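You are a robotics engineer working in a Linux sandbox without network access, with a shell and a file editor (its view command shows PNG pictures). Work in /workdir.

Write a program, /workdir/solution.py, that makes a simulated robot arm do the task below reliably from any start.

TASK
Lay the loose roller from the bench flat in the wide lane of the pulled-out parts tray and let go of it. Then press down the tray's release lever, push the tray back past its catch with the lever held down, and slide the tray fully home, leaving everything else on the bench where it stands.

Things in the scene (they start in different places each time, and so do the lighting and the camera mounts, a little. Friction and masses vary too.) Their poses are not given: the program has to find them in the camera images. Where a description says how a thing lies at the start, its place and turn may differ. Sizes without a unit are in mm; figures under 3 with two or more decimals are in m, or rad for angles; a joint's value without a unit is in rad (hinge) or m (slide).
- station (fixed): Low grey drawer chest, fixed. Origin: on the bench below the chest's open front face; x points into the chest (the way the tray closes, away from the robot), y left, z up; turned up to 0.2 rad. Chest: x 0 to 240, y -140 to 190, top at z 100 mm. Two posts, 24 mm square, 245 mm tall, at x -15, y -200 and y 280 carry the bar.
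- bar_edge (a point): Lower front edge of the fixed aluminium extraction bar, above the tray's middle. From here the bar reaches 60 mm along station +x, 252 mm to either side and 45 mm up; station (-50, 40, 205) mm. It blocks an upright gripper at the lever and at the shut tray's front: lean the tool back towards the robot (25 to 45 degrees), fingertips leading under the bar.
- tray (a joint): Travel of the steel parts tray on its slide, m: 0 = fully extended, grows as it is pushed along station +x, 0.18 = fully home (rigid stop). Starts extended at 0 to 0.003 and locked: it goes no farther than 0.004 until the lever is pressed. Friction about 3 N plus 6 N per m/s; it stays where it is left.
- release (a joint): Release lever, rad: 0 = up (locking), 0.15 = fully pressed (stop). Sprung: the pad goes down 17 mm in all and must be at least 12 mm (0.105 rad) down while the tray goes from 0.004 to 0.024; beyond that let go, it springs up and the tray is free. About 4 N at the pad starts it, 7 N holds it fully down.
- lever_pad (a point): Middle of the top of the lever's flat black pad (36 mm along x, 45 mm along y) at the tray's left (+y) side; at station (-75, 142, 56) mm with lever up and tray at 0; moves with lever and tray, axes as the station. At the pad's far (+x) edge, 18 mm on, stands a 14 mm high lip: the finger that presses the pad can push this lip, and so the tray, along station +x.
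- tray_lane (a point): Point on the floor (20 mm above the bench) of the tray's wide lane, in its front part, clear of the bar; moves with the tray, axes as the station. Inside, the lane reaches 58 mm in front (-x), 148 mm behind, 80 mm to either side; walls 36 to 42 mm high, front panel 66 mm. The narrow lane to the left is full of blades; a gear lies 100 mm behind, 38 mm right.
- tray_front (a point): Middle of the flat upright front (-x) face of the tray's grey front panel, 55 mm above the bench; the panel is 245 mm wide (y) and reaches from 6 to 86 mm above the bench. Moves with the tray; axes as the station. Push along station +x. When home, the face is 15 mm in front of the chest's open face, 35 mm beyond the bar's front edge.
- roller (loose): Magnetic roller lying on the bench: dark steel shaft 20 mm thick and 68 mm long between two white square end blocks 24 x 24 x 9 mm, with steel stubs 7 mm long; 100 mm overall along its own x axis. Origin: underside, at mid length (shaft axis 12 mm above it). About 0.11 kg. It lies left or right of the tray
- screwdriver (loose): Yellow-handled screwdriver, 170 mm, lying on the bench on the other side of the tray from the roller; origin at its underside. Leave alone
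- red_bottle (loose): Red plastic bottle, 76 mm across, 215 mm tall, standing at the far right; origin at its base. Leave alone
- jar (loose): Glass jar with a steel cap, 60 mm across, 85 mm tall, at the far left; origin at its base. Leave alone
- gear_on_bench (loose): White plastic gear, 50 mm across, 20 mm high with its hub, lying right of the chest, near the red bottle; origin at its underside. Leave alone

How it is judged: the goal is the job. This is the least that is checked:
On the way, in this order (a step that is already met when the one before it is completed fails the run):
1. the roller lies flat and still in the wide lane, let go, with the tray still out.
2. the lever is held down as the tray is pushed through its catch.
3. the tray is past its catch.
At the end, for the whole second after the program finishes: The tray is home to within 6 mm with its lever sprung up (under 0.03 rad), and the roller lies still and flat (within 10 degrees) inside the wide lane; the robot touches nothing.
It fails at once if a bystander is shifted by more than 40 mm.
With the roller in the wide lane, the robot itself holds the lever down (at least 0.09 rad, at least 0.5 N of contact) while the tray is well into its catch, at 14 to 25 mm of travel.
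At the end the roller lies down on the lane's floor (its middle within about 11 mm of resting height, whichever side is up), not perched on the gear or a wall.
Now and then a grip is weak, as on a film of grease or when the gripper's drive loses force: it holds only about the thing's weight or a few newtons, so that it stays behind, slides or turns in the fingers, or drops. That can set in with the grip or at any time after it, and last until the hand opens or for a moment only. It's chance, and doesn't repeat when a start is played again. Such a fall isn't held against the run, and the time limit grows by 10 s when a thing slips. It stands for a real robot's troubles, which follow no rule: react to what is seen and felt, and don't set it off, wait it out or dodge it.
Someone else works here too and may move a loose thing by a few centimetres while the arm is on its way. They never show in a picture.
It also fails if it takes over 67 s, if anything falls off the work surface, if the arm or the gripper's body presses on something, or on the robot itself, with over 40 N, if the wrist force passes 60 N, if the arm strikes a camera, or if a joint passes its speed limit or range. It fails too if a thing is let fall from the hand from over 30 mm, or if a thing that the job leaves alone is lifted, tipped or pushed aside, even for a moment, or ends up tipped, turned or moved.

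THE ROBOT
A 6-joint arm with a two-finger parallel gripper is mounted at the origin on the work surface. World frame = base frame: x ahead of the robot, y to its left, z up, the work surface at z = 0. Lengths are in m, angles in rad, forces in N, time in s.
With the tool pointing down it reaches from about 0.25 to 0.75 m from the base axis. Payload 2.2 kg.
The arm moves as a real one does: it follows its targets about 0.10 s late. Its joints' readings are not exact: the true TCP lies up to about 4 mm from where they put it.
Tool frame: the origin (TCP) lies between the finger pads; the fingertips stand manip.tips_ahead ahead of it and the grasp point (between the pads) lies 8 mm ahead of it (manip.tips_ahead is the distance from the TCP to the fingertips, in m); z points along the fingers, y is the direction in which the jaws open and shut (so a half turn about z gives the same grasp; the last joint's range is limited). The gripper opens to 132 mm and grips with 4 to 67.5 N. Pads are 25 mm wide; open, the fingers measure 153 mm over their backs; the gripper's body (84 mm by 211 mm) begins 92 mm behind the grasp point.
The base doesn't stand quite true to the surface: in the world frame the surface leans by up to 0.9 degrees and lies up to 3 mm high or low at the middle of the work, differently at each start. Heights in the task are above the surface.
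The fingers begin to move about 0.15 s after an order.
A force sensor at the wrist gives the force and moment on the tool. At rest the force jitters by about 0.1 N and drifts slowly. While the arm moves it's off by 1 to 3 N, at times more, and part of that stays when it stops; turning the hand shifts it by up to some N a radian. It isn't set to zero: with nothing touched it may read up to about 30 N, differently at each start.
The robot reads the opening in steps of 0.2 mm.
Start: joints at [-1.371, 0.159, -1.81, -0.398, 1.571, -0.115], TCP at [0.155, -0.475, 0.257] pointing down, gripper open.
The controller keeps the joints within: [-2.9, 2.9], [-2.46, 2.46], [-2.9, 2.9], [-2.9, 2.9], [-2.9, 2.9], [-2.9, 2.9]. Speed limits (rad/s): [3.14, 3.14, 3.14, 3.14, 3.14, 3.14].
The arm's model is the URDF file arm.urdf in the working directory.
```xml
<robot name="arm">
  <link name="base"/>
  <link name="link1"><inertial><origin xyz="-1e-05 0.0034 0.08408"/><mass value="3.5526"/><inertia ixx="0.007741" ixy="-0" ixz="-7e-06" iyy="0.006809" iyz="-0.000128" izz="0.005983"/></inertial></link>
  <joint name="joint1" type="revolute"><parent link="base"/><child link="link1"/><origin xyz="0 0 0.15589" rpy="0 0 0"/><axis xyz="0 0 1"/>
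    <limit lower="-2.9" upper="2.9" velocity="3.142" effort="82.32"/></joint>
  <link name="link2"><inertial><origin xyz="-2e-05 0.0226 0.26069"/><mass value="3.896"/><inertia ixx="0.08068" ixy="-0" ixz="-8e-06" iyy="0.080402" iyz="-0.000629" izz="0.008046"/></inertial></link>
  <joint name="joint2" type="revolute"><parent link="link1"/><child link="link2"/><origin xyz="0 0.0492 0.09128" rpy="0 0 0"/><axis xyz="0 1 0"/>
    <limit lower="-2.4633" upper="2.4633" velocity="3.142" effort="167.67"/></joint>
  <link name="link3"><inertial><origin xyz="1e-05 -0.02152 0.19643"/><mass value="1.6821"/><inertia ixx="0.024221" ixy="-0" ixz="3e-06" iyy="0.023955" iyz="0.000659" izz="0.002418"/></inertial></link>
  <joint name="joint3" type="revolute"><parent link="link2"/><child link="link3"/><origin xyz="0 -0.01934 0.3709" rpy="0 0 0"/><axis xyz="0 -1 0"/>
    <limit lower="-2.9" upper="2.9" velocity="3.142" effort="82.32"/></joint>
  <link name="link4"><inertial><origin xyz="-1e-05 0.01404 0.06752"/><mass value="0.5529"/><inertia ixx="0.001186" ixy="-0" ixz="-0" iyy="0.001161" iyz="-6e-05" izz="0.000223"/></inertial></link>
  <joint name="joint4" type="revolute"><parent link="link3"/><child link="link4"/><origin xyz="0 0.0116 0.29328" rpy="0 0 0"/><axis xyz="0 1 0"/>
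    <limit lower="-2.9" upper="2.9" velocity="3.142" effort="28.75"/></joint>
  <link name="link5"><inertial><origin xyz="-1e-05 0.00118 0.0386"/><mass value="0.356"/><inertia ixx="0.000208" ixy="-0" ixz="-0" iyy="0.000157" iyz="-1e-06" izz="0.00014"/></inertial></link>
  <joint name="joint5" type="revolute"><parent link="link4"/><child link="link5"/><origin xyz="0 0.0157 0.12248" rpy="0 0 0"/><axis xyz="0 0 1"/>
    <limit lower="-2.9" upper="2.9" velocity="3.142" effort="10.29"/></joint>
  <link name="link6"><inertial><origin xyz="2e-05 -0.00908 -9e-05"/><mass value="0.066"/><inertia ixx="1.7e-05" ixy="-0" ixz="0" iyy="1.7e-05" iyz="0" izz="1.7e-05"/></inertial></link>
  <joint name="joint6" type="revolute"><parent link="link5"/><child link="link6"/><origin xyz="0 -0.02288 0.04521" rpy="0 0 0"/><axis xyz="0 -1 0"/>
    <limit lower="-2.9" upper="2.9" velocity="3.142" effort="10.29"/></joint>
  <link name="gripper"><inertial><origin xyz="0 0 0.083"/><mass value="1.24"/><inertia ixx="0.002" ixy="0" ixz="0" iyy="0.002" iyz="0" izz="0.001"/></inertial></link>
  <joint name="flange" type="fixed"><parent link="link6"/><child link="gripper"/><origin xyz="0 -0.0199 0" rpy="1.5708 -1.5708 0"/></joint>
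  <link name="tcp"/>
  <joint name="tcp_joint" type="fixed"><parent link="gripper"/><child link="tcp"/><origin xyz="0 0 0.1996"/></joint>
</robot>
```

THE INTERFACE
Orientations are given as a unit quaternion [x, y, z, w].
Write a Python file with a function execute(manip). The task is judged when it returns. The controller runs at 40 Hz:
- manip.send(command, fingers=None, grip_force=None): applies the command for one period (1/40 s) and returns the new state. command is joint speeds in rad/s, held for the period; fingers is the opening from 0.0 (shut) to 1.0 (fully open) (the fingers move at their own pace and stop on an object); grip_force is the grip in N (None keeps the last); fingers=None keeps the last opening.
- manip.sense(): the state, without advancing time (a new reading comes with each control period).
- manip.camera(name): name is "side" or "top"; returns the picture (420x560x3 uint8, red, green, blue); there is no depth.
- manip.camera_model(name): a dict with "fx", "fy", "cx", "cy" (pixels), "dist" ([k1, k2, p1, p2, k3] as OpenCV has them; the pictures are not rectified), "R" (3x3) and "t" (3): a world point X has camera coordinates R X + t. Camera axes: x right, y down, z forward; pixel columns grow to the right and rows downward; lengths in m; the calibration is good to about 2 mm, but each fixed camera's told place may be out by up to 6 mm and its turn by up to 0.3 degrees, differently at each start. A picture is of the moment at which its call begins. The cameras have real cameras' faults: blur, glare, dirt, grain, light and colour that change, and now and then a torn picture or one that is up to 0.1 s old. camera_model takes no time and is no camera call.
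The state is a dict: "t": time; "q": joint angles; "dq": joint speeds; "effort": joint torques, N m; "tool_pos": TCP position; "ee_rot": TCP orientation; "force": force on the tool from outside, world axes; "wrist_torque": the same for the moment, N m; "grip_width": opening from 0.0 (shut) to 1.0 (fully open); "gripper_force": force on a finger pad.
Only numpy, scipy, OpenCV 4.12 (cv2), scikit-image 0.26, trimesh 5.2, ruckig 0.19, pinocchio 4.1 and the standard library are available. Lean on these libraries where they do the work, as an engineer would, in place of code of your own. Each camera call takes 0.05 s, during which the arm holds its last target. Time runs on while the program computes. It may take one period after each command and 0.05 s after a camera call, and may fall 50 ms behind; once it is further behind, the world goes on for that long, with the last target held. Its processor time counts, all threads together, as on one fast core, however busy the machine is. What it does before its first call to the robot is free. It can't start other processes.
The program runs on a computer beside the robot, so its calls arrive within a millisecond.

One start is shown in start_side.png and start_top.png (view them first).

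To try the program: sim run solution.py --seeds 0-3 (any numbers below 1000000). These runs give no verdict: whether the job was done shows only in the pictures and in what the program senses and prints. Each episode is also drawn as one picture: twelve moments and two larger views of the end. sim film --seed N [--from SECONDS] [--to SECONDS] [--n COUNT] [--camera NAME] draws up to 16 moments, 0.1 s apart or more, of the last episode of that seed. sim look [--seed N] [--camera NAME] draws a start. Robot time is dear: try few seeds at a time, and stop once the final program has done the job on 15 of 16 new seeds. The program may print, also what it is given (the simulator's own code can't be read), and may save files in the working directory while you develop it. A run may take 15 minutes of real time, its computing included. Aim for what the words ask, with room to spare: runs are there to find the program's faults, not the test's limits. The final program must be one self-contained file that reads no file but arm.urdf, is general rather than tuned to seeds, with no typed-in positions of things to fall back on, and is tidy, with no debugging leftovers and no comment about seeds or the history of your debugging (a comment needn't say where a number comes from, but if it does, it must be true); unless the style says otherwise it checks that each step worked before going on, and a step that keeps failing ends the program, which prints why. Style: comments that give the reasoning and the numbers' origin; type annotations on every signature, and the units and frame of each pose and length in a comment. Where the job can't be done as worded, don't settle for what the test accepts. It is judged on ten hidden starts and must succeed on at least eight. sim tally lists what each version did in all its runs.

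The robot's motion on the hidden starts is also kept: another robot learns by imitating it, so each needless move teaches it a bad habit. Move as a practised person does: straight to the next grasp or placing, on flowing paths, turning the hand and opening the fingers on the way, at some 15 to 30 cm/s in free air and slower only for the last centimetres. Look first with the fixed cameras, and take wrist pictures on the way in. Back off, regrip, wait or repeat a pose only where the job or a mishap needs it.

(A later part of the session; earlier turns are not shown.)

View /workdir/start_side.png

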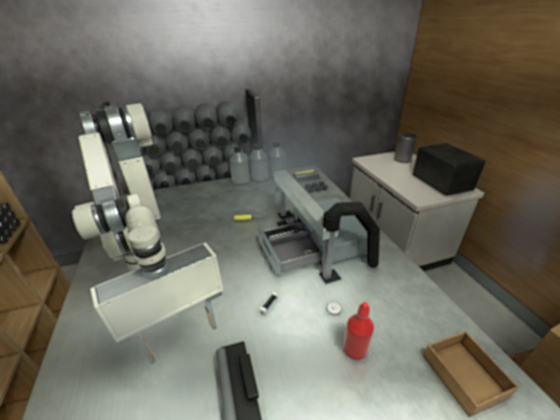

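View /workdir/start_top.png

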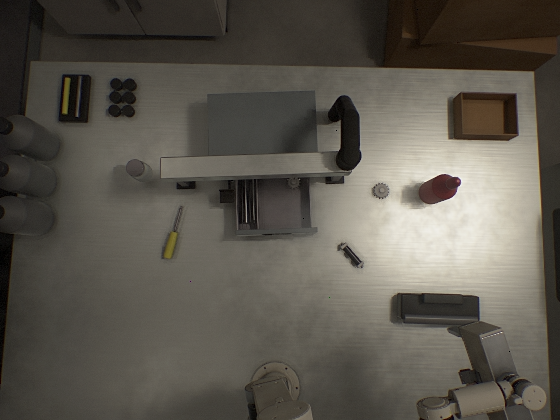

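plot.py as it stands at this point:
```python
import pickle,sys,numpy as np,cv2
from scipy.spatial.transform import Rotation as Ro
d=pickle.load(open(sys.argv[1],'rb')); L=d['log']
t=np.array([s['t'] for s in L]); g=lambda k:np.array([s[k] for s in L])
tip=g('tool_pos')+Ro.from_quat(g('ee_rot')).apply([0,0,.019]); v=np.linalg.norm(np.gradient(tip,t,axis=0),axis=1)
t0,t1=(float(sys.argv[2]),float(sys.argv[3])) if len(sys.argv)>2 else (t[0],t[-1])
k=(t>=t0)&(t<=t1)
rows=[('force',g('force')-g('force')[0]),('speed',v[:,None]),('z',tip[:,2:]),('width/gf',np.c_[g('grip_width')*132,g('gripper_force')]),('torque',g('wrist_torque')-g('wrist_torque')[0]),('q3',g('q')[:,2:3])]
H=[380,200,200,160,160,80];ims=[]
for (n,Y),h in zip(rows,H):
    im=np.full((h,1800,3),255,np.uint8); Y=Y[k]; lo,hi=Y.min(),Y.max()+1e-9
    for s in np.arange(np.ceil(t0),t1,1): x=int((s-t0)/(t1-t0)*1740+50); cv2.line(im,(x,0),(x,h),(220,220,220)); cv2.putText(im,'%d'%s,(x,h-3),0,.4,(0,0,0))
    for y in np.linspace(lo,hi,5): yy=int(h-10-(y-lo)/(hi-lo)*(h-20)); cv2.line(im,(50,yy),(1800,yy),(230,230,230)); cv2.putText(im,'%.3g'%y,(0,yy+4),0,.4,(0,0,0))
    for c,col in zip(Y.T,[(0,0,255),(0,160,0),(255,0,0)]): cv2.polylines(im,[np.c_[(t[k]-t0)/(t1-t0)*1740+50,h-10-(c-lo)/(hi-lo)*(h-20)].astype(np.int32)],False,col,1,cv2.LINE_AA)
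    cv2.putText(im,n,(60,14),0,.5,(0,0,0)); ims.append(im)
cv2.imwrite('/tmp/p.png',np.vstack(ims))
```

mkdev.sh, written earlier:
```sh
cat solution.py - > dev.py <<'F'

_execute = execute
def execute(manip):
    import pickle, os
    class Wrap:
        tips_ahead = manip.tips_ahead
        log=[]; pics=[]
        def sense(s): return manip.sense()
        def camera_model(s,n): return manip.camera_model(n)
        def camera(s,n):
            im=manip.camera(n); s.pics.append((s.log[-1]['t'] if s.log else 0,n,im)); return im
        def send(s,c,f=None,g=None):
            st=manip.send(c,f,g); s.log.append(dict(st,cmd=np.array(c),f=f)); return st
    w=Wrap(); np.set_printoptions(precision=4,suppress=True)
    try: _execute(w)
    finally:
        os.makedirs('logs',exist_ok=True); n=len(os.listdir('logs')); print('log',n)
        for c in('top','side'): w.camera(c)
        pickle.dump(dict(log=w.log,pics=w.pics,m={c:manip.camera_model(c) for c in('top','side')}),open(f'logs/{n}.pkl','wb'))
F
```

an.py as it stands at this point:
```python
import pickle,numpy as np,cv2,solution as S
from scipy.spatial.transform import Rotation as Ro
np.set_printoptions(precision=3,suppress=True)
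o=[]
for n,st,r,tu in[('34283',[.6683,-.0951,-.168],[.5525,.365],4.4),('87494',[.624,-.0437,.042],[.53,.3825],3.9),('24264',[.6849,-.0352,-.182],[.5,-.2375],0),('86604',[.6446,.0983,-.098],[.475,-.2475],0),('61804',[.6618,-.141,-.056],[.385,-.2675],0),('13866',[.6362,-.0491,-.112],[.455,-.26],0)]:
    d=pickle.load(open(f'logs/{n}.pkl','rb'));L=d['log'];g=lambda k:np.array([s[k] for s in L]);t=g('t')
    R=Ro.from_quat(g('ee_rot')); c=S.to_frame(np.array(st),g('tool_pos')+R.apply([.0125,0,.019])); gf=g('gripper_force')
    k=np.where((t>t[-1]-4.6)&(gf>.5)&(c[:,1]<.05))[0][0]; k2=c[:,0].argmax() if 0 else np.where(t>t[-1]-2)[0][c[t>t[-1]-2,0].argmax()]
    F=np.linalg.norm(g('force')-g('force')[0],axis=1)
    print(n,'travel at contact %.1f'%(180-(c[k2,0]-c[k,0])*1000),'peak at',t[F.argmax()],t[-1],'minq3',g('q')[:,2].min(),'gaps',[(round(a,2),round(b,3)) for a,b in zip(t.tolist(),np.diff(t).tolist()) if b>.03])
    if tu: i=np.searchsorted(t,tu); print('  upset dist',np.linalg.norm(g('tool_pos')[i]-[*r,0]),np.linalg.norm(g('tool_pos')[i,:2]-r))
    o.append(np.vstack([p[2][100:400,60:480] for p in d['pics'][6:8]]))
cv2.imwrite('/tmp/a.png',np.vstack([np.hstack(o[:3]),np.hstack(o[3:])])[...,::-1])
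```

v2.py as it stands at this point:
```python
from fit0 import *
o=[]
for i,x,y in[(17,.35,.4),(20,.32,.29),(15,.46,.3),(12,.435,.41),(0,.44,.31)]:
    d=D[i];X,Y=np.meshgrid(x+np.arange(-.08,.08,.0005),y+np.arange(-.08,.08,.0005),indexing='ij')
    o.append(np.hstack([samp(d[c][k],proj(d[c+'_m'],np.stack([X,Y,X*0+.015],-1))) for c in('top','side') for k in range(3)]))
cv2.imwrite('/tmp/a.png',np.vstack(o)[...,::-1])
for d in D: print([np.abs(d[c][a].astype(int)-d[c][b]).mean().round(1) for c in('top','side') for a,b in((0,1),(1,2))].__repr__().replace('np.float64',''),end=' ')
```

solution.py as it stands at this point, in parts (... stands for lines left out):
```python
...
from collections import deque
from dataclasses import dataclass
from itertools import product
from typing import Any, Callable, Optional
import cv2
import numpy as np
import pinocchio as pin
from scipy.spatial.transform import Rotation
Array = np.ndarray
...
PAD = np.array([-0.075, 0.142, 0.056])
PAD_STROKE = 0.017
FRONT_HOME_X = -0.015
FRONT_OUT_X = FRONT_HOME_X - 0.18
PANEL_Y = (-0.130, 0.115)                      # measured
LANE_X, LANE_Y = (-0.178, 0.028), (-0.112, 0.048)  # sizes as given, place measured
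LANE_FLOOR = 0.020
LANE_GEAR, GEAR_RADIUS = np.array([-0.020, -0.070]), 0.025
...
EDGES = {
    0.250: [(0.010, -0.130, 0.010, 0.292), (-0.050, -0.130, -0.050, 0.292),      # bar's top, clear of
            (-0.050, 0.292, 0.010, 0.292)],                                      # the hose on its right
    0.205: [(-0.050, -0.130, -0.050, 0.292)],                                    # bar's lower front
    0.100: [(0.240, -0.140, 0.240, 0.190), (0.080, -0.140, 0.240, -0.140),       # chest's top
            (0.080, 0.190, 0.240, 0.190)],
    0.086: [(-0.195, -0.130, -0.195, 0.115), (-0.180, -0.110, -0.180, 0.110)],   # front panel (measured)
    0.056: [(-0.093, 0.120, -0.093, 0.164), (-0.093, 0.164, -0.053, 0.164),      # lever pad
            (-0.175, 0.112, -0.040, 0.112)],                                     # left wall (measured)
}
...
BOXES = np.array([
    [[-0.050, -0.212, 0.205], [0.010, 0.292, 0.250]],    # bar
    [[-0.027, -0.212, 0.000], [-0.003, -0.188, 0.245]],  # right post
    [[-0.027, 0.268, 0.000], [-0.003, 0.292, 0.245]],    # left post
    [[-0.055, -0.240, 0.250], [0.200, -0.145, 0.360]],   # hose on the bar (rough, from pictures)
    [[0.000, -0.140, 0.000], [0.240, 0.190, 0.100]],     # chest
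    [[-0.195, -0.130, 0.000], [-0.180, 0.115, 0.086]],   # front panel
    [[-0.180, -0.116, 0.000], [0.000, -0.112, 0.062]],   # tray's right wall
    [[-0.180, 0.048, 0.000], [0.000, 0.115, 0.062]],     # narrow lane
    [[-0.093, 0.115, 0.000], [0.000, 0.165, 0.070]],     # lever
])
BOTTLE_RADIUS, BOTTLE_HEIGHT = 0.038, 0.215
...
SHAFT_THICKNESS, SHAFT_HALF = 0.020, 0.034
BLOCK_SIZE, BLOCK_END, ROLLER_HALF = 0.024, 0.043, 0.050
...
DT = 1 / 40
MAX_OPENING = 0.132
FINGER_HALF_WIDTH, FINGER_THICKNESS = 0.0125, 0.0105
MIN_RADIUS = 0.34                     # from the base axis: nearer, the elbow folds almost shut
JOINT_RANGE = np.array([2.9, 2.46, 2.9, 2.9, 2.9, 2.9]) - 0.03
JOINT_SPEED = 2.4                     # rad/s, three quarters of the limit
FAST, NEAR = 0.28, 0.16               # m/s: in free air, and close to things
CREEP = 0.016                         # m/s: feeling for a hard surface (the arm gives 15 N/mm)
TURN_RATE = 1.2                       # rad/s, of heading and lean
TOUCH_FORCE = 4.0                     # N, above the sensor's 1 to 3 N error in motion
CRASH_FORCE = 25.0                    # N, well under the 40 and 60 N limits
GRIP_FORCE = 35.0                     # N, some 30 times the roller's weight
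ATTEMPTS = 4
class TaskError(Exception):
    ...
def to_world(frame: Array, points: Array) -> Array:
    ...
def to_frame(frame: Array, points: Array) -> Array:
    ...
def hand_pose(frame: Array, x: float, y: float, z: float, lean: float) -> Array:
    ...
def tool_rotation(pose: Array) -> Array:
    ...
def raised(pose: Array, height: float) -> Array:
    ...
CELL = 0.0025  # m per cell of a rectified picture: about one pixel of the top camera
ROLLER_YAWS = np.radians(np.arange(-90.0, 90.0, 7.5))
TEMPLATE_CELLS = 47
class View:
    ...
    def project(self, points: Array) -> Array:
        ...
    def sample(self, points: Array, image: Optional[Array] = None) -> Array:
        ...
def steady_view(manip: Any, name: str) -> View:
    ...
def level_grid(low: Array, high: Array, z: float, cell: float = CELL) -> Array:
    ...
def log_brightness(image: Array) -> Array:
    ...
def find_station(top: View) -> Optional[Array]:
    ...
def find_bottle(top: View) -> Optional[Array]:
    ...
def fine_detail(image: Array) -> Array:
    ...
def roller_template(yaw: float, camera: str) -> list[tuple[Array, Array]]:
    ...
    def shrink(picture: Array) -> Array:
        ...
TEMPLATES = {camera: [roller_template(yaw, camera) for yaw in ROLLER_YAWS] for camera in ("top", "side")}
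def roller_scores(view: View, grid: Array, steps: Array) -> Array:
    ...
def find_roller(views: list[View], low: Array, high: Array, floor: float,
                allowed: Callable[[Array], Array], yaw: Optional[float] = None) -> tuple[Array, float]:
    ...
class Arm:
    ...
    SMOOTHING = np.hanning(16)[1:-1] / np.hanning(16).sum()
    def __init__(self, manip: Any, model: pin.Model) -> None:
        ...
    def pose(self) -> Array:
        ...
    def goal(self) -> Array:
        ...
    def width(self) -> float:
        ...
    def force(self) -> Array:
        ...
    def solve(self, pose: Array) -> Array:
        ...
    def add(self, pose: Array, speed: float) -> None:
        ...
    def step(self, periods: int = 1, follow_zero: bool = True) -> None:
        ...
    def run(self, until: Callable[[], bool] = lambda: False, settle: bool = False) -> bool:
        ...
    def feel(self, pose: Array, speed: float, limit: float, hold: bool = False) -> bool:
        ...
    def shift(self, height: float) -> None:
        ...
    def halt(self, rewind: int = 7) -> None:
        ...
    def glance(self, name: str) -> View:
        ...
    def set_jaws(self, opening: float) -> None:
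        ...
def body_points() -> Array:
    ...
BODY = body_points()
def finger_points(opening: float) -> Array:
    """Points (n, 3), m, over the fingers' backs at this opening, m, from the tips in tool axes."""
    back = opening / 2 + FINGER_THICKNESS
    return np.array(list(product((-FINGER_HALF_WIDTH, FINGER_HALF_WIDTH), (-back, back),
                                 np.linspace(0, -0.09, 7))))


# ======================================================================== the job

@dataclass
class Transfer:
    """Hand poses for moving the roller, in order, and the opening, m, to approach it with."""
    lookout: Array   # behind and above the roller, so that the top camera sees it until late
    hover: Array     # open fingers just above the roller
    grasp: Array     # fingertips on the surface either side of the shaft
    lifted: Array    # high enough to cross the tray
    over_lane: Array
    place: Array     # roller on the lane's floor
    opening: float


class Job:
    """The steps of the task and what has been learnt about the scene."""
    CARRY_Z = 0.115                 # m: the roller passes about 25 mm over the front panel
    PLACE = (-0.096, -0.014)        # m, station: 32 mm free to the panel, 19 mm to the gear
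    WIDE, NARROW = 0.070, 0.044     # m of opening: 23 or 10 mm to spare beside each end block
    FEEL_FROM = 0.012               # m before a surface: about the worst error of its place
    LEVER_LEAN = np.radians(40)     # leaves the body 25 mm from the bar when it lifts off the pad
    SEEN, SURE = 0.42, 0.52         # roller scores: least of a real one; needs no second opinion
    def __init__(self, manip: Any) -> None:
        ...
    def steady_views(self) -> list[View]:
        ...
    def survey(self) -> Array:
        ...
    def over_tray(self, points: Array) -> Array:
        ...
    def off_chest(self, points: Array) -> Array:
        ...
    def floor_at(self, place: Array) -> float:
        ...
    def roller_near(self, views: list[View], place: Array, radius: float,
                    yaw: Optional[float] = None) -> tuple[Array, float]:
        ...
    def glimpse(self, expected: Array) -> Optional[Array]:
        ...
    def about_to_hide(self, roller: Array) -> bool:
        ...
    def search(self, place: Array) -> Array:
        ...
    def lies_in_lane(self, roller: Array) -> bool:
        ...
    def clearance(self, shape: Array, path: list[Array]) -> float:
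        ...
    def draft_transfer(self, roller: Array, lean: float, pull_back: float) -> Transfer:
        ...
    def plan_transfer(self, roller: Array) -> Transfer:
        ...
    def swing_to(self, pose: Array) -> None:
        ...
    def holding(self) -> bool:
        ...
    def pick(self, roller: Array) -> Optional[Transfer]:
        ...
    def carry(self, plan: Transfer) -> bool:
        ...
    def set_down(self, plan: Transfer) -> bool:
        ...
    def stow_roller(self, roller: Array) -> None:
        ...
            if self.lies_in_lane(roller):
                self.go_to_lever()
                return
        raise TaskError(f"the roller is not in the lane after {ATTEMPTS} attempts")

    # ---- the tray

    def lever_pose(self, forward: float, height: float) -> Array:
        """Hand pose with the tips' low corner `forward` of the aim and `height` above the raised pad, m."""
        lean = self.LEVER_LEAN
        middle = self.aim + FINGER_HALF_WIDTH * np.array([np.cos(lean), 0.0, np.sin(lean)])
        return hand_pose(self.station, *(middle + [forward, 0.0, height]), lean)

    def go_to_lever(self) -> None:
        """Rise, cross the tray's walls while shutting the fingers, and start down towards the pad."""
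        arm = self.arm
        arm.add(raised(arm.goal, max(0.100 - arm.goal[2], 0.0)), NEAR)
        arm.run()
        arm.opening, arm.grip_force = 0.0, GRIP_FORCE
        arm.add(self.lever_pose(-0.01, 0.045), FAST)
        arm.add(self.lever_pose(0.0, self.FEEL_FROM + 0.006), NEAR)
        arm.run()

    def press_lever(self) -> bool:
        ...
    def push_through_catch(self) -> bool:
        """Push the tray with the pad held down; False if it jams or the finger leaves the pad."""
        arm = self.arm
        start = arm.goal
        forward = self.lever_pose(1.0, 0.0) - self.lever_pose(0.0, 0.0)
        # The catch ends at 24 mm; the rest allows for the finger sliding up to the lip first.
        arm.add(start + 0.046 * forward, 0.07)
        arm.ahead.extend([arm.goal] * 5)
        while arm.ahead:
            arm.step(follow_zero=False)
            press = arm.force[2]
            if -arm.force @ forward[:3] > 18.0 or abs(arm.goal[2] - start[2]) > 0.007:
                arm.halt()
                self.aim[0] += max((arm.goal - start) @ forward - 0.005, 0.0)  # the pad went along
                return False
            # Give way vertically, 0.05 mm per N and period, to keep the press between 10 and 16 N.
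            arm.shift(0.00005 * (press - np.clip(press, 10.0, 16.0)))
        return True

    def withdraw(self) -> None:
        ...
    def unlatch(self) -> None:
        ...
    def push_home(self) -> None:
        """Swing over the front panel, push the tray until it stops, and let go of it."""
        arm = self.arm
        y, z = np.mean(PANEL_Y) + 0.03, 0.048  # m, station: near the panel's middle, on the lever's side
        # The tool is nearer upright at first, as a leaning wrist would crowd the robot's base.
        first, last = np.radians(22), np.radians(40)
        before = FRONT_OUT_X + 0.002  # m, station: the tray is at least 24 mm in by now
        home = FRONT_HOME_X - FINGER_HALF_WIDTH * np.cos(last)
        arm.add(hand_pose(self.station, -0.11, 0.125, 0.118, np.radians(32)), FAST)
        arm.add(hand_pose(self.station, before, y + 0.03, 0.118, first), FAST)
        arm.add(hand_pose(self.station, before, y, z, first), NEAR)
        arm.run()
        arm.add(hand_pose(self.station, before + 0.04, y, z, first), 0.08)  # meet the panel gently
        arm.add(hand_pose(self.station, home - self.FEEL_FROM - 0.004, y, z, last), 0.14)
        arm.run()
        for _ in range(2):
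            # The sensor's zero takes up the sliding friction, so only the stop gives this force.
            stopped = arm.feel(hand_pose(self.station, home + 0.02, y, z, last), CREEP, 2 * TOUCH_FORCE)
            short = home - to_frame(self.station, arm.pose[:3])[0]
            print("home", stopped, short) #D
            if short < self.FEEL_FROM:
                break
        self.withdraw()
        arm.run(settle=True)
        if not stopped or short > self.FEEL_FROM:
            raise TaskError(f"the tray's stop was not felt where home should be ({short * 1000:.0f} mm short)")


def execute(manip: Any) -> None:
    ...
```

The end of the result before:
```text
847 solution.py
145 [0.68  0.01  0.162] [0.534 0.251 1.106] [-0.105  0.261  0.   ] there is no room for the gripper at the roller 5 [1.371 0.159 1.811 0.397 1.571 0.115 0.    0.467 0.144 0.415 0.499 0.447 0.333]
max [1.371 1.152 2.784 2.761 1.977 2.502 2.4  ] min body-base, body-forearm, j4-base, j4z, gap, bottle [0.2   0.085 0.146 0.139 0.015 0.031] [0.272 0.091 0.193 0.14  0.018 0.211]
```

```bash
cd /workdir; python3 - <<'E'
s=open('kin.py').read()
s=s.replace("    if e or","    if R[-1][3]>2.65 or R[-1][6]>1.8: k=np.abs(L[:,3]).argmax(); k2=L[:,6].argmax(); print('q4',j.station,L[k,:6],k-len(L),'v',L[k2,6].round(2),k2,k2-len(L))\n    if e or")
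open('kin.py','w').write(s)
import pickle,glob,numpy as np
for f in glob.glob('logs/*'):
    L=pickle.load(open(f,'rb'))['log']; q=np.array([s['q'] for s in L]); k=q[:,3].argmin(); print(f,q[k].round(2),L[k]['t']-L[-1]['t'])
E
OMP_NUM_THREADS=1 python3 kin.py | head -40
```

```text
logs/24264.pkl [-0.07  1.05 -1.99 -2.16  1.5   0.09] -2.200000000000001
logs/13866.pkl [-0.15  1.04 -2.18 -2.35  1.59 -0.02] -2.049999999999997
logs/0.pkl [ 0.1   1.04 -2.21 -2.35  1.62 -0.06] -4.949999999999999
logs/87494.pkl [ 0.09  1.05 -2.29 -2.45  1.54  0.04] -6.324999999999999
logs/61804.pkl [-0.09  1.03 -2.15 -2.29  1.59 -0.03] -6.074999999999999
logs/86604.pkl [ 0.19  1.03 -2.08 -2.22  1.39  0.22] -2.1499999999999986
logs/34283.pkl [-0.21  1.04 -2.05 -2.22  1.59 -0.03] -1.8249999999999993
q4 [ 0.62  -0.044  0.156] [ 0.016  1.092 -2.376 -2.591  1.661 -0.107] -234 v 2.03 328 -297
q4 [ 0.601 -0.028  0.119] [ 0.089  1.107 -2.404 -2.639  1.59  -0.022] -236 v 2.17 42 -570
q4 [ 0.646 -0.069  0.069] [ 0.007  1.061 -2.262 -2.449  1.61  -0.047] -234 v 1.84 349 -299
q4 [ 0.684 -0.116  0.146] [-0.148  1.042 -2.191 -2.339  1.758 -0.228] -234 v 1.88 360 -294
q4 [ 0.594 -0.043  0.149] [ 0.025  1.131 -2.452 -2.706  1.65  -0.095] -236 v 2.18 326 -299
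q4 [ 0.593 -0.131  0.148] [-0.234  1.134 -2.49  -2.715  1.813 -0.298] -234 v 2.4 351 -294
q4 [ 0.619 -0.103  0.07 ] [-0.083  1.087 -2.361 -2.569  1.669 -0.117] -236 v 2.02 341 -299
q4 [ 0.588 -0.106  0.153] [-0.167  1.152 -2.505 -2.758  1.775 -0.249] -234 v 2.4 417 -294
q4 [ 0.594 -0.055  0.008] [ 0.09   1.097 -2.382 -2.604  1.518  0.063] -234 v 1.94 331 -301
q4 [ 0.605 -0.132  0.109] [-0.198  1.108 -2.433 -2.645  1.766 -0.239] -234 v 2.24 412 -294
q4 [ 0.621 -0.068  0.018] [ 0.043  1.074 -2.313 -2.513  1.555  0.019] -236 v 1.86 416 -303
q4 [ 0.648 -0.011  0.133] [ 0.113  1.06  -2.251 -2.437  1.584 -0.015] -236 v 1.81 330 -302
q4 [ 0.604 -0.07   0.03 ] [ 0.032  1.094 -2.372 -2.593  1.569  0.002] -236 v 1.96 428 -302
q4 [ 0.599 -0.127 -0.071] [-0.06   1.088 -2.357 -2.572  1.564  0.009] -236 v 1.93 449 -302
q4 [ 0.597 -0.035  0.049] [ 0.118  1.096 -2.379 -2.602  1.527  0.052] -234 v 1.94 334 -301
q4 [ 0.664 -0.106  0.076] [-0.085  1.052 -2.222 -2.395  1.674 -0.124] -234 v 1.84 436 -297
q4 [ 0.604 -0.085  0.093] [-0.052  1.109 -2.414 -2.645  1.664 -0.112] -234 v 2.11 441 -296
q4 [0.608 0.006 0.118] [ 0.18   1.085 -2.351 -2.563  1.531  0.047] -236 v 1.9 317 -303
q4 [0.662 0.082 0.156] [ 0.31   1.045 -2.118 -2.284  1.472  0.118] -230 v 2.23 386 -300
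q4 [ 0.653 -0.076  0.102] [-0.03   1.059 -2.26  -2.442  1.656 -0.102] -234 v 1.87 350 -298
q4 [ 0.639 -0.043  0.116] [ 0.044  1.068 -2.294 -2.488  1.617 -0.055] -233 v 1.88 382 -299
q4 [ 0.629 -0.101  0.113] [-0.105  1.081 -2.354 -2.55   1.71  -0.168] -236 v 2.04 429 -297
q4 [ 0.648 -0.054  0.094] [ 0.03   1.061 -2.262 -2.45   1.612 -0.05 ] -236 v 1.84 411 -301
q4 [ 0.602 -0.055 -0.195] [-0.123  1.056 -2.268 -2.448  1.524  0.056] -79 v 1.89 250 -419
q4 [ 0.623 -0.127  0.063] [-0.143  1.08  -2.352 -2.549  1.703 -0.159] -232 v 2.03 427 -295
q4 [ 0.611 -0.093  0.05 ] [-0.046  1.093 -2.373 -2.591  1.632 -0.074] -235 v 2.01 448 -300
q4 [ 0.644 -0.117  0.057] [-0.105  1.062 -2.278 -2.461  1.674 -0.124] -233 v 1.91 461 -297
q4 [ 0.625 -0.105 -0.048] [-0.014  1.065 -2.278 -2.47   1.549  0.026] -233 v 1.81 422 -301
q4 [ 0.599 -0.119  0.009] [-0.091  1.103 -2.397 -2.625  1.635 -0.077] -236 v 2.05 323 -299
q4 [ 0.612 -0.067  0.024] [ 0.043  1.083 -2.343 -2.553  1.559  0.014] -236 v 1.91 379 -302
q4 [ 0.587 -0.086  0.148] [-0.103  1.152 -2.496 -2.761  1.732 -0.194] -230 v 2.36 355 -294
q4 [ 0.633 -0.116  0.141] [-0.164  1.076 -2.357 -2.537  1.765 -0.237] -233 v 2.09 456 -294
q4 [ 0.613 -0.092  0.139] [-0.105  1.103 -2.413 -2.629  1.727 -0.189] -235 v 2.16 327 -296
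q4 [ 0.587 -0.115 -0.096] [-0.011  1.094 -2.375 -2.594  1.516  0.066] -236 v 1.92 418 -303
q4 [ 0.672 -0.043  0.146] [ 0.024  1.051 -2.204 -2.379  1.649 -0.094] -234 v 1.81 315 -298
q4 [ 0.627 -0.118  0.127] [-0.162  1.082 -2.371 -2.559  1.755 -0.224] -236 v 2.11 472 -296
q4 [ 0.642 -0.147  0.114] [-0.222  1.061 -2.318 -2.479  1.784 -0.261] -235 v 2.05 435 -295
q4 [ 0.602 -0.004  0.044] [ 0.2    1.077 -2.334 -2.532  1.47   0.12 ] -235 v 1.83 419 -305
q4 [ 0.68   0.067 -0.071] [ 0.099  1.044 -1.989 -2.15   1.462  0.131] -79 v 1.93 387 -305
q4 [ 0.59  -0.077 -0.052] [ 0.065  1.092 -2.371 -2.587  1.495  0.09 ] -236 v 1.9 390 -304
```

```bash
cd /workdir; python3 - <<'E'
s=open('solution.py').read()
def rep(a,b):
    global s
    assert s.count(a)==1,a
    s=s.replace(a,b)
rep("    LEVER_LEAN = np.radians(40)     # leaves the body 25 mm from the bar when it lifts off the pad\n",
"""    # The lean at the lever grows as the finger goes under the bar, keeping the body some 25 mm
    # from it; leaning that far from the start would fold the wrist against the forearm.
    PRESS_LEAN, CATCH_LEAN = np.radians(30), np.radians(38)
""")
rep("def lever_pose(self, forward: float, height: float) -> Array:","def lever_pose(self, forward: float, height: float, lean: float = PRESS_LEAN) -> Array:")
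rep("        lean = self.LEVER_LEAN\n","")
rep("""        forward = self.lever_pose(1.0, 0.0) - self.lever_pose(0.0, 0.0)
""","""        forward = np.array([np.cos(self.station[2]), np.sin(self.station[2]), 0.0])
""")
rep("arm.add(start + 0.046 * forward, 0.07)","arm.add(start + self.lever_pose(0.046, 0.0, self.CATCH_LEAN) - self.lever_pose(0.0, 0.0), 0.07)\n        end_z = arm.goal[2]")
rep("forward[:3] > 18.0 or abs(arm.goal[2] - start[2])","forward > 18.0 or abs(arm.goal[2] - end_z)")
rep("(arm.goal - start) @ forward","(arm.goal - start)[:3] @ forward")
rep("arm.add(self.lever_pose(-0.01, 0.045), FAST)","arm.add(self.lever_pose(-0.01, 0.042), FAST)")
rep("np.radians(32)), FAST)","np.radians(28)), FAST)")
rep("first, last = np.radians(22), np.radians(40)","first, last = np.radians(20), np.radians(40)")
open('solution.py','w').write(s)
E
sed -i 's/>2.65 or R\[-1\]\[6\]>1.8/>2.5 or R[-1][6]>2./' kin.py; OMP_NUM_THREADS=1 python3 kin.py | tail -12; sh mkdev.sh; sim run dev.py --seeds 8-15 | grep -v drawn
```

```text
q4 [ 0.601 -0.028  0.119] [-0.224  1.052 -2.314 -2.461  1.788 -0.267] -79 v 2.17 42 -570
q4 [ 0.59  -0.077 -0.052] [-0.263  1.065 -2.325 -2.504  1.705 -0.162] -79 v 1.26 522 -172
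q4 [ 0.588 -0.016 -0.068] [-0.095  1.072 -2.331 -2.527  1.588 -0.021] -78 v 1.38 236 -442
q4 [ 0.589  0.007 -0.03 ] [-0.056  1.071 -2.327 -2.523  1.587 -0.02 ] -78 v 1.97 252 -415
145 [0.68  0.01  0.162] [0.534 0.251 1.106] [-0.105  0.261  0.   ] there is no room for the gripper at the roller 5 [1.371 0.159 1.811 0.397 1.571 0.115 0.    0.467 0.144 0.415 0.499 0.447 0.333]
max [1.371 1.073 2.776 2.527 1.977 2.502 2.174] min body-base, body-forearm, j4-base, j4z, gap, bottle [0.2   0.085 0.147 0.14  0.015 0.031] [0.275 0.091 0.199 0.142 0.024 0.211]
seed 8: ran (19.37 s, 1.57 s of it while the program computed)
  peaks (forces smoothed over 0.04 s; joint_speed as a share of its limit): {'wrist_N': 27.38, 'joint_speed': 0.5}; upsets: ['roller was moved 16 mm at 3.2 s']
  printed:
    survey [0.633  0.0456 0.112 ] [ 0.6066 -0.4949] [ 0.505  -0.2325 -0.1455] 0.8315995335578918
    dist 0.22178905888204883
    near 3.22 1 (array([ 0.505 , -0.2325, -0.1523]), 0.8113915920257568)
    touch [ 0.001  -0.0006  0.001  -0.0009  0.0032]
    width 0.019211604714415232 34.98546969072777
    place True [ 0.0015 -0.      0.0006  0.0002  0.0049] 0.019211604714415232
    near 10.69 1 (array([0.5442, 0.0209, 0.1023]), 0.7820971608161926)
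    lever True 0.01851935527581374
    home True -0.0025226303055305432
    The roller is in the lane and the tray is home.
    log 67543
seed 9: ran (21.58 s, 1.83 s of it while the program computed)
  peaks (forces smoothed over 0.04 s; joint_speed as a share of its limit): {'wrist_N': 24.06, 'joint_speed': 0.49}; upsets: ['roller was moved 22 mm at 4.9 s']
  printed:
    survey [ 0.5965 -0.1433  0.126 ] [ 0.6673 -0.4749] [ 0.5325  0.26   -0.3997] 0.5805554389953613
    dist 0.12313775141630691
    near 5.53 1 (array([ 0.515 ,  0.25  , -0.3612]), 0.7128710746765137)
    MOVED
    touch [ 0.001   0.0004 -0.0011 -0.0007  0.0028]
    width 0.01938313689936537 35.72032626483292
    place True [ 0.0014 -0.0003  0.0015  0.0015  0.0043] 0.019211604714415232
    near 13.31 1 (array([ 0.5055, -0.1667,  0.3923]), 0.32107871770858765)
    near 13.41 2 (array([ 0.5055, -0.1692,  0.2522]), 0.4429253041744232)
    lever True 0.017707500491522032
    home True 0.004088452345922384
    The roller is in the lane and the tray is home.
    log 74515
seed 10: ran (21.01 s, 0.96 s of it while the program computed)
  peaks (forces smoothed over 0.04 s; joint_speed as a share of its limit): {'wrist_N': 25.49, 'joint_speed': 0.3}
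  printed:
    survey [ 0.6861 -0.051  -0.14  ] [ 0.563 -0.409] [0.5225 0.3175 0.0692] 0.5901615023612976
    dist 0.15212515208960503
    near 4.58 1 (array([0.5225, 0.3175, 0.0691]), 0.7497152090072632)
    touch [0.0011 0.0006 0.0044 0.0004 0.004 ]
    width 0.01938313689936537 34.700944355549
    place True [ 0.0021 -0.0013  0.0057 -0.0012  0.0082] 0.01972620126926564
    near 12.28 1 (array([ 0.5891, -0.0465, -0.139 ]), 0.8320338129997253)
    lever True 0.016888961966779262
    home True -0.004274183124490089
    The roller is in the lane and the tray is home.
    log 96638
seed 11: ran (23.2 s, 1.12 s of it while the program computed)
  peaks (forces smoothed over 0.04 s; joint_speed as a share of its limit): {'wrist_N': 20.27, 'joint_speed': 0.36}
  printed:
    survey [ 0.6039 -0.1167 -0.196 ] [ 0.6015 -0.4757] [0.42   0.4225 0.7934] 0.7174502015113831
    dist 0.18626031582019695
    near 4.75 1 (array([0.42  , 0.4225, 0.781 ]), 0.8199926018714905)
    touch [ 0.0009  0.0007 -0.0046 -0.      0.004 ]
    width 0.01938313689936537 34.93557342800045
    place True [ 0.0014 -0.0006 -0.0013  0.0001  0.0053] 0.01938313689936537
    near 13.88 1 (array([ 0.5045, -0.1093, -0.2261]), 0.7171586155891418)
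    lever True 0.0218005207366459
    home True -0.011758674807847928
    The roller is in the lane and the tray is home.
    log 51080
seed 12: ran (20.57 s, 1.12 s of it while the program computed)
  peaks (forces smoothed over 0.04 s; joint_speed as a share of its limit): {'wrist_N': 25.24, 'joint_speed': 0.36}
  printed:
    survey [ 0.6432 -0.0021 -0.126 ] [ 0.6418 -0.463 ] [ 0.39    0.2625 -0.1612] 0.6584441661834717
    dist 0.2644224571544008
    near 3.83 1 (array([ 0.39  ,  0.2625, -0.1556]), 0.8257546424865723)
    touch [ 0.001   0.0005 -0.0016 -0.0008  0.0034]
    width 0.01938313689936537 34.82096866282518
    place True [ 0.0014 -0.0004  0.0023 -0.0004  0.005 ] 0.01938313689936537
    near 11.95 1 (array([ 0.5487,  0.0036, -0.1514]), 0.796197235584259)
    lever True 0.01716257088189252
    home True -0.0026819023355208957
    The roller is in the lane and the tray is home.
    log 33581
seed 13: ran (24.52 s, 1.94 s of it while the program computed)
  peaks (forces smoothed over 0.04 s; joint_speed as a share of its limit): {'wrist_N': 23.72, 'joint_speed': 0.49}; upsets: ['roller was moved 32 mm at 4.6 s']
  printed:
    survey [ 0.6444  0.0455 -0.098 ] [ 0.6771 -0.4847] [ 0.435   0.415  -0.2434] 0.4648953378200531
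    dist 0.29049085391293583
    near 4.67 1 (array([ 0.435 ,  0.4125, -0.264 ]), 0.4433053433895111)
    near 4.78 2 (array([ 0.405 ,  0.38  , -0.1331]), 0.3048827350139618)
    touch [ 0.0014  0.0028  0.0229 -0.0006  0.0063]
    The roller is not in the hand; looking for it.
    near 7.8 2 (array([ 0.4214,  0.3878, -0.2169]), 0.46973705291748047)
    dist 0.10969261270970121
    near 9.42 1 (array([ 0.4214,  0.3878, -0.1923]), 0.452658087015152)
    near 9.52 2 (array([ 0.4214,  0.3878, -0.1966]), 0.46252235770225525)
    touch [ 0.0007  0.0008  0.0034 -0.      0.0022]
    width 0.01938313689936537 35.028403131031496
    place True [0.0013 0.     0.0013 0.     0.0044] 0.01938313689936537
    near 16.54 1 (array([ 0.5525,  0.0485, -0.1038]), 0.7138611078262329)
    lever True 0.009495260413712188
    home True 0.0041140971937009135
    The roller is in the lane and the tray is home.
    log 57639
seed 14: ran (20.34 s, 1.12 s of it while the program computed)
  peaks (forces smoothed over 0.04 s; joint_speed as a share of its limit): {'wrist_N': 19.56, 'joint_speed': 0.39}
  printed:
    survey [0.6076 0.0965 0.154 ] [ 0.6073 -0.4916] [0.3825 0.2625 0.2643] 0.6777993440628052
    dist 0.2631607461853719
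    near 3.84 1 (array([0.3825, 0.2625, 0.2713]), 0.8475905656814575)
    touch [ 0.0009  0.0004 -0.0018 -0.0003  0.0038]
    width 0.01938313689936537 34.898572211677674
    place True [ 0.0017 -0.0007  0.0007 -0.001   0.0053] 0.01938313689936537
    near 11.77 1 (array([0.5173, 0.0755, 0.1533]), 0.8040610551834106)
    lever True 0.019295602643774182
    home True -0.0001398803884244751
    The roller is in the lane and the tray is home.
    log 29455
seed 15: ran (20.21 s, 0.98 s of it while the program computed)
  peaks (forces smoothed over 0.04 s; joint_speed as a share of its limit): {'wrist_N': 21.74, 'joint_speed': 0.34}
  printed:
    survey [ 0.6507  0.0829 -0.182 ] [ 0.5932 -0.4503] [0.46   0.3025 0.628 ] 0.5999558568000793
    tight 0.014
    dist 0.1934661825296737
    near 4.26 1 (array([0.46  , 0.3025, 0.6015]), 0.6873483657836914)
    touch [0.001  0.0005 0.0015 0.0013 0.0034]
    width 0.019211604714415232 34.99588072299957
    place True [ 0.0015 -0.     -0.0005 -0.0001  0.0048] 0.019211604714415232
    near 11.78 1 (array([ 0.5513,  0.089 , -0.1722]), 0.7883614301681519)
    lever True 0.0171290332428782
    home True -0.00010636531165720761
    The roller is in the lane and the tray is home.
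    log 87603
8 run
```

```bash
cd /workdir; cat > an2.py <<'E'
import pickle,numpy as np,cv2,sys
o=[]
for a in sys.argv[1:]:
    n,k=a.split(':'); d=pickle.load(open(f'logs/{n}.pkl','rb')); p=d['pics'][int(k)]
    im=cv2.resize(p[2][110:400,60:480] if p[1]=='top' else p[2][90:380,60:480],None,fx=1.5,fy=1.5,interpolation=cv2.INTER_CUBIC); cv2.putText(im,f'{a} {p[0]:.2f}',(5,15),0,.5,(255,255,0)); o.append(im)
while len(o)%3: o.append(o[0]*0)
cv2.imwrite('/tmp/a.png',np.vstack([np.hstack(o[i:i+3]) for i in range(0,len(o),3)])[...,::-1])
E
python3 an2.py 67543:6 33581:6 29455:6 57639:6 57639:7 51080:6 74515:7 74515:8 87603:6; python3 plot.py logs/57639.pkl
```

View /tmp/a.png

View /tmp/p.png

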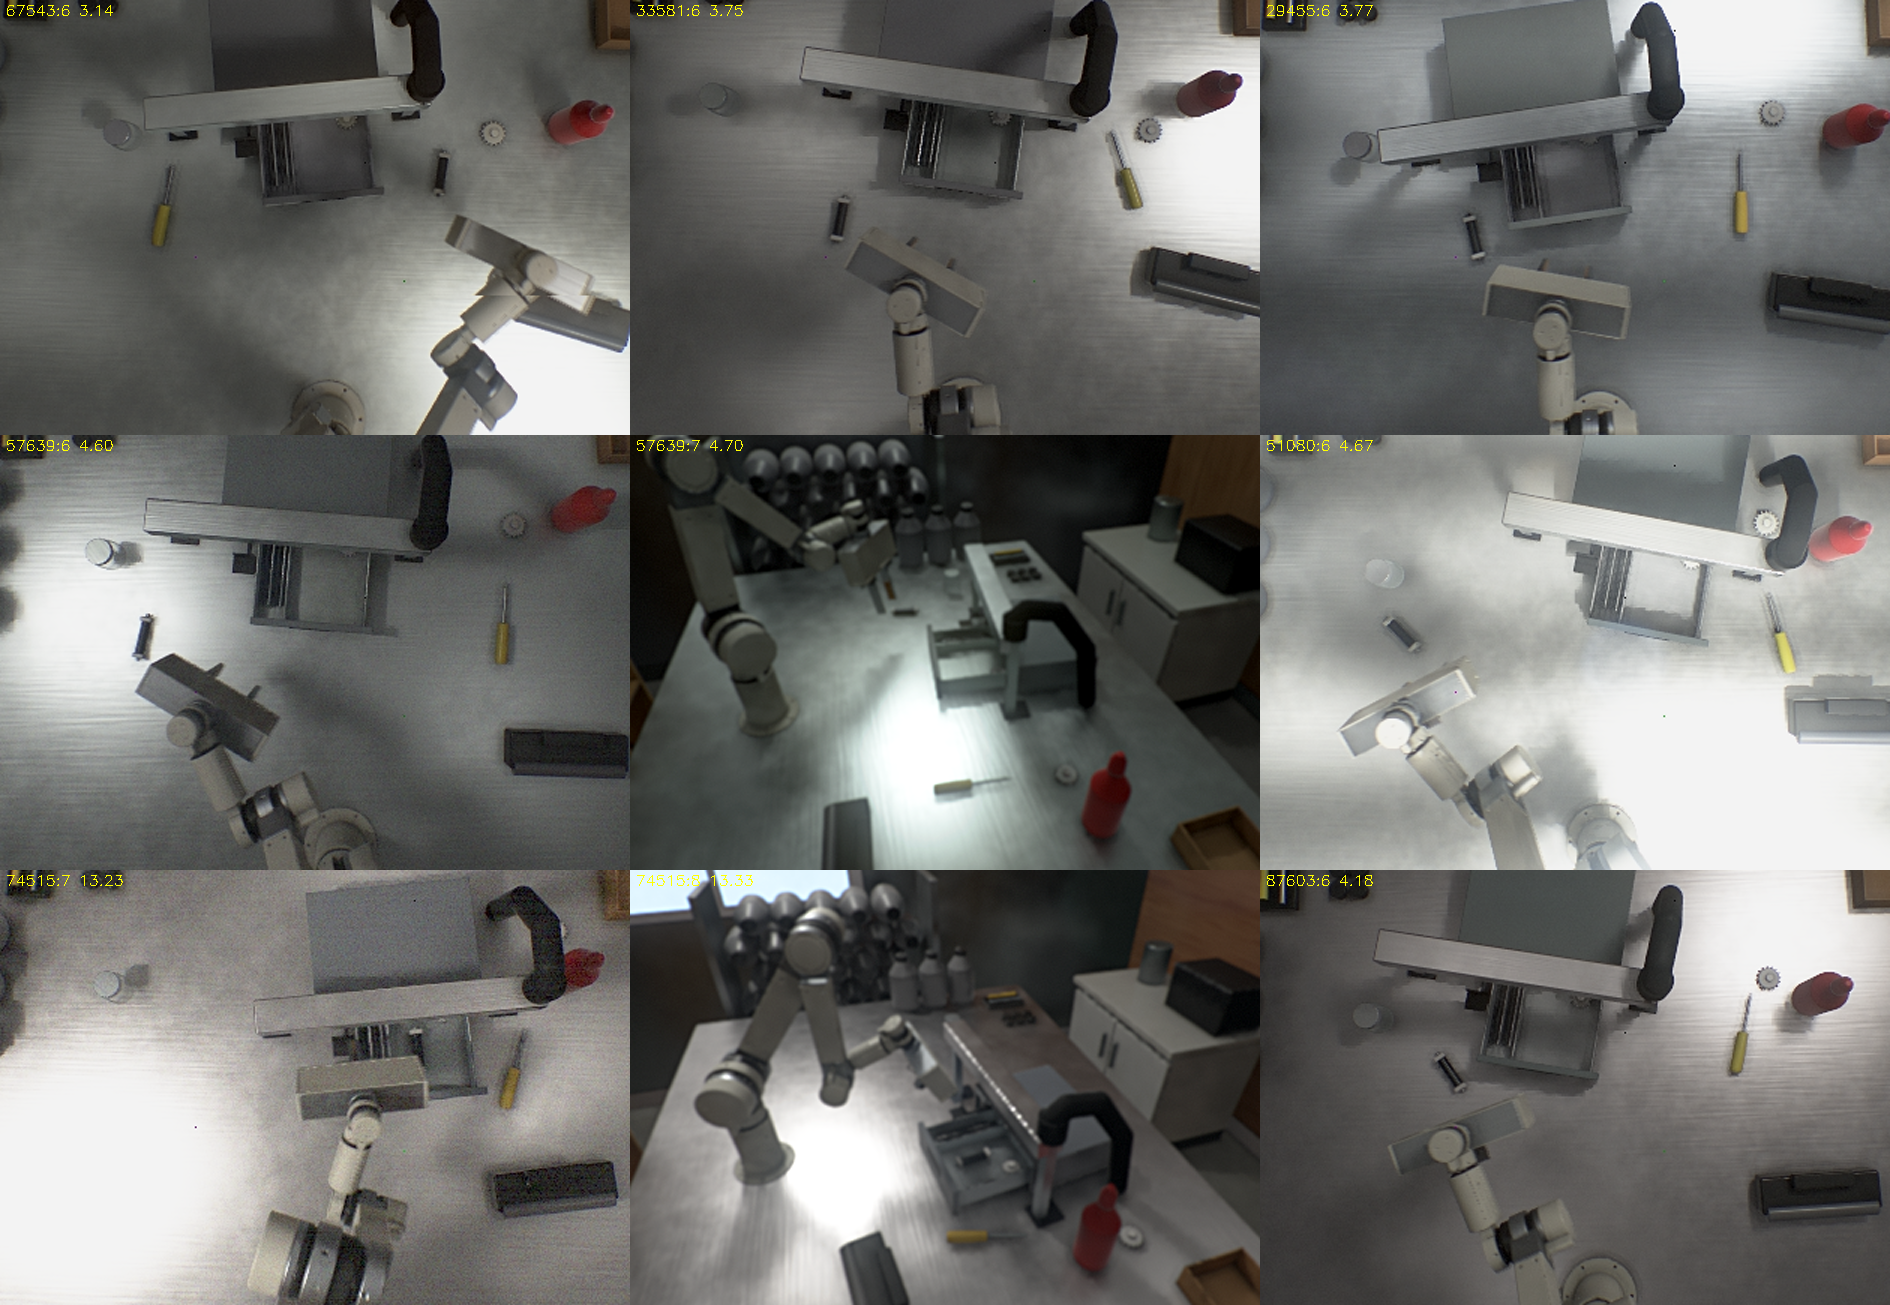

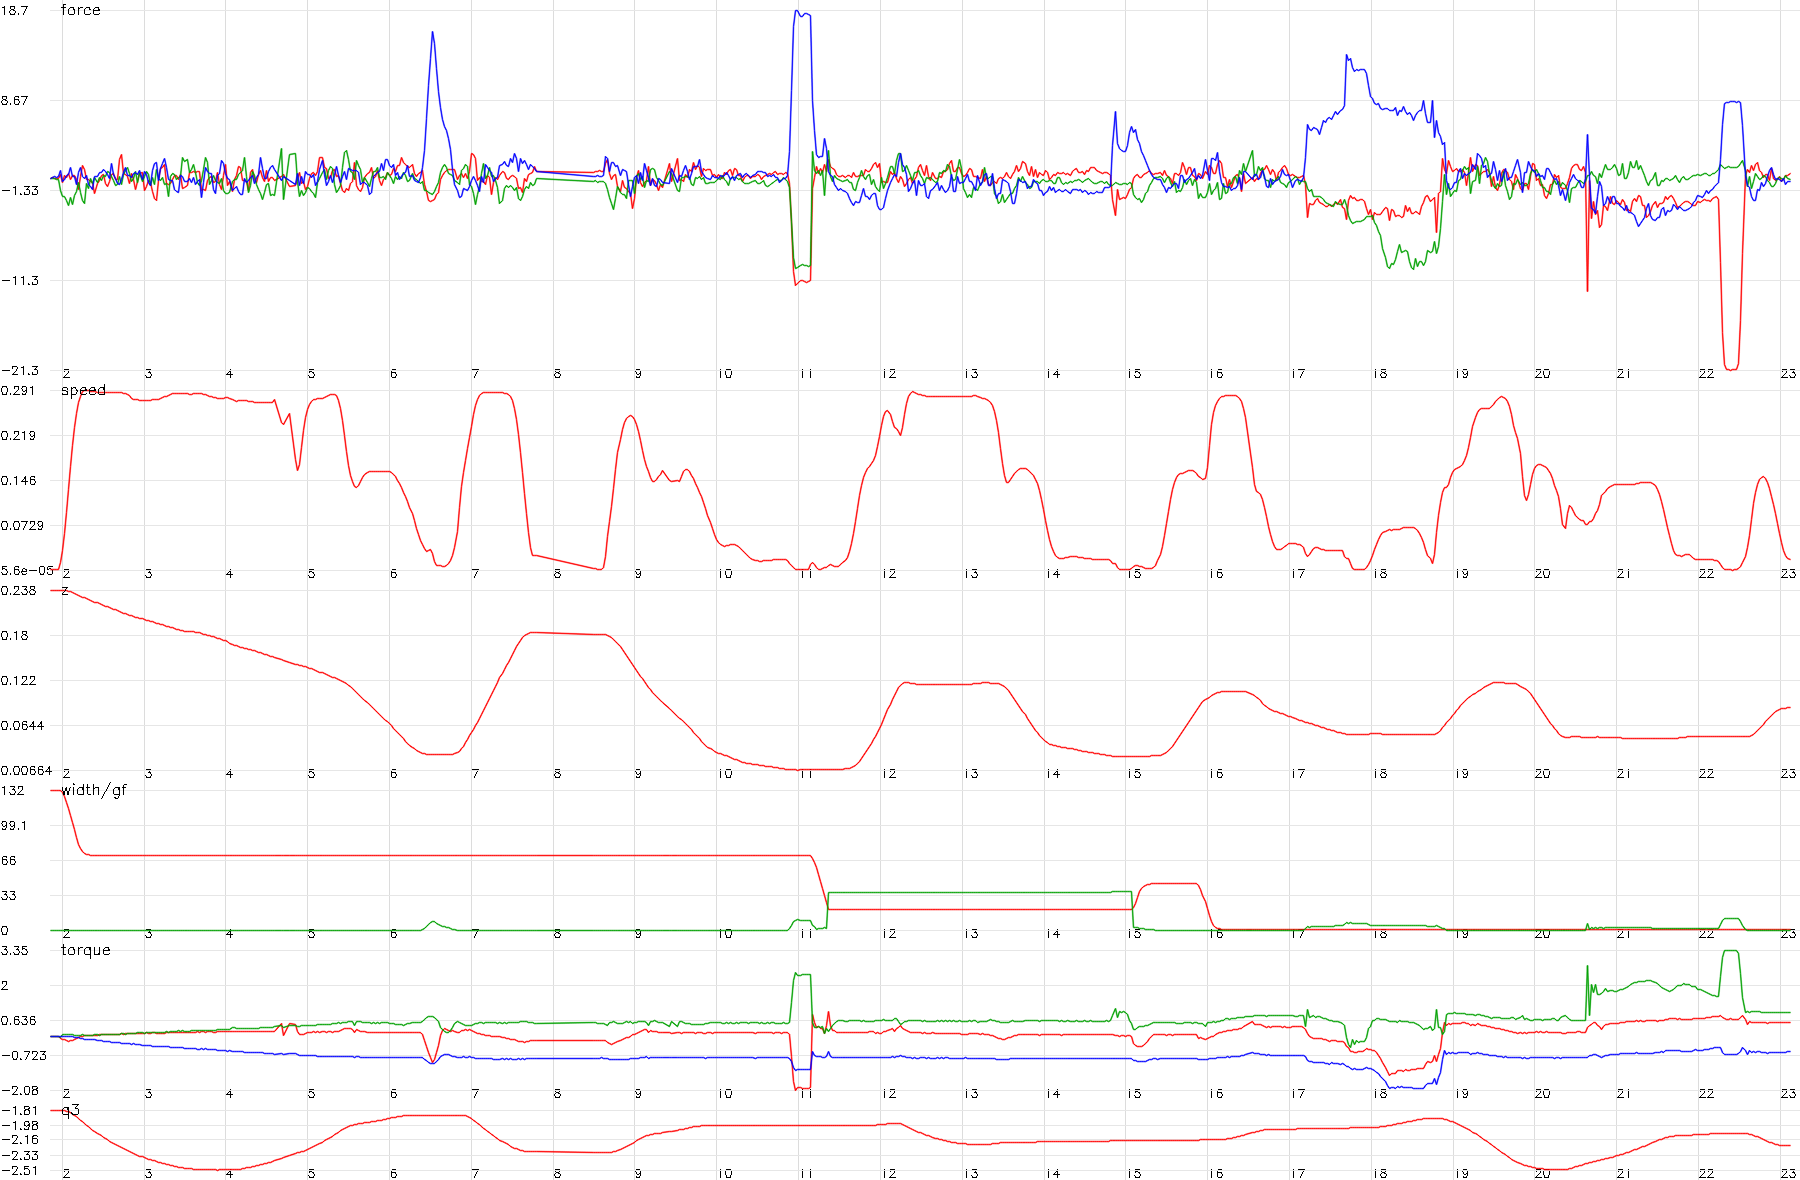

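```bash
cd /workdir; mkdir -p appr; cat solution.py - > dev2.py <<'E'

def execute(manip):
    import pickle
    job = Job(manip); arm=job.arm
    views=job.steady_views(); job.steady_views=lambda:views
    r=job.survey(); plan=job.plan_transfer(r); arm.opening=plan.opening
    job.swing_to(plan.lookout); arm.add(plan.hover,NEAR); arm.add(raised(plan.grasp,.03),NEAR); arm.add(raised(plan.grasp,.025),.01)
    out=[]
    for d in(.15,.115,.075):
        arm.run(until=lambda:np.linalg.norm(arm.pose[:3]-plan.grasp[:3])<d)
        out.append([(np.linalg.norm(arm.pose[:3]-plan.grasp[:3]),arm.state['t'],arm.glance(c).image) for c in('top','side')])
    n='%05d'%(abs(r[0]*1e4+r[1]*3e4+r[2]*1e4)); print(n,[round(o[0][1],2) for o in out])
    pickle.dump(dict(views=[(v.name,v.image,v.model) for v in views],r=r,out=out,st=job.station),open(f'appr/{n}.pkl','wb'))
E
sim run dev2.py --seeds 30-41 | grep -v -e drawn -e printed | sed 's/peaks.*}//'
```

```text
seed 30: ran (7.53 s, 1.61 s of it while the program computed)
  
    survey [ 0.63093134 -0.03087307  0.042     ] [ 0.53647222 -0.45047222] [0.5125     0.43       1.01575821] 0.669524073600769
    28182 [5.48, 5.76, 6.03]
seed 31: ran (6.6 s, 1.1 s of it while the program computed)
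  ; upsets: ['roller was moved 18 mm at 4.0 s']
    survey [ 0.66524086 -0.11022919 -0.014     ] [ 0.61150754 -0.48776382] [0.3725   0.3125   0.609401] 0.7286974787712097
    19194 [4.5, 4.85, 5.1]
seed 32: ran (5.28 s, 0.98 s of it while the program computed)
  
    survey [ 0.62759665  0.08915979 -0.07      ] [ 0.52969697 -0.47542929] [ 0.525      -0.28        0.80367394] 0.7306926846504211
    04886 [3.28, 3.51, 3.78]
seed 33: ran (4.87 s, 1.14 s of it while the program computed)
  ; upsets: ['roller was moved 18 mm at 2.6 s']
    survey [ 0.64808853 -0.07039666 -0.098     ] [ 0.60346698 -0.50042453] [ 0.5025     -0.2825     -0.28604395] 0.7121548056602478
    06310 [2.89, 3.12, 3.37]
seed 34: ran (6.89 s, 1.12 s of it while the program computed)
  
    survey [ 0.61919486 -0.00980412  0.07      ] [ 0.61733516 -0.4225    ] [0.3125     0.375      1.15920663] 0.6976478695869446
    25967 [4.77, 5.12, 5.39]
seed 35: ran (6.31 s, 1.01 s of it while the program computed)
  ; upsets: ['roller was moved 22 mm at 3.6 s']
    survey [ 0.6785915  -0.10238215  0.168     ] [ 0.59723958 -0.43942708] [0.5225     0.25       0.83690239] 0.6957827210426331
    tight 0.004
    21094 [4.28, 4.53, 4.81]
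seed 36: ran (4.73 s, 1.02 s of it while the program computed)
  
    survey [ 0.61231907 -0.0439824  -0.028     ] [ 0.53301047 -0.44767016] [ 0.355      -0.425       0.16197747] 0.7926045060157776
    07580 [2.73, 2.98, 3.23]
seed 37: ran (6.55 s, 1.15 s of it while the program computed)
  
    survey [0.65422238 0.09049263 0.084     ] [ 0.58672249 -0.45528708] [ 0.49        0.285      -0.45891949] 0.463636577129364
    08860 [4.53, 4.78, 5.05]
seed 38: ran (5.43 s, 1.32 s of it while the program computed)
  ; upsets: ['roller was moved 34 mm at 2.5 s']
    survey [ 0.60531796 -0.13357783  0.07      ] [ 0.59507282 -0.49822816] [ 0.4675    -0.385      0.5859451] 0.6303998231887817
    01015 [3.45, 3.67, 3.92]
seed 39: ran (6.75 s, 1.15 s of it while the program computed)
  
    survey [ 0.62462408  0.04676388 -0.07      ] [ 0.55650259 -0.48430052] [ 0.47        0.34       -0.37756753] 0.6819255352020264
    11124 [4.67, 4.97, 5.25]
seed 40: ran (5.06 s, 1.16 s of it while the program computed)
  
    survey [ 0.63730022 -0.03156925 -0.182     ] [ 0.57059091 -0.49218182] [ 0.4925     -0.3575      0.35043219] 0.5908005833625793
    02295 [3.06, 3.28, 3.56]
seed 41: ran (6.92 s, 1.05 s of it while the program computed)
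  ; upsets: ['roller was moved 15 mm at 4.1 s']
    survey [0.60600953 0.12001701 0.126     ] [ 0.61084158 -0.44720297] [0.38      0.4275    0.4158168] 0.5791885256767273
    20783 [4.85, 5.15, 5.42]
12 run
```

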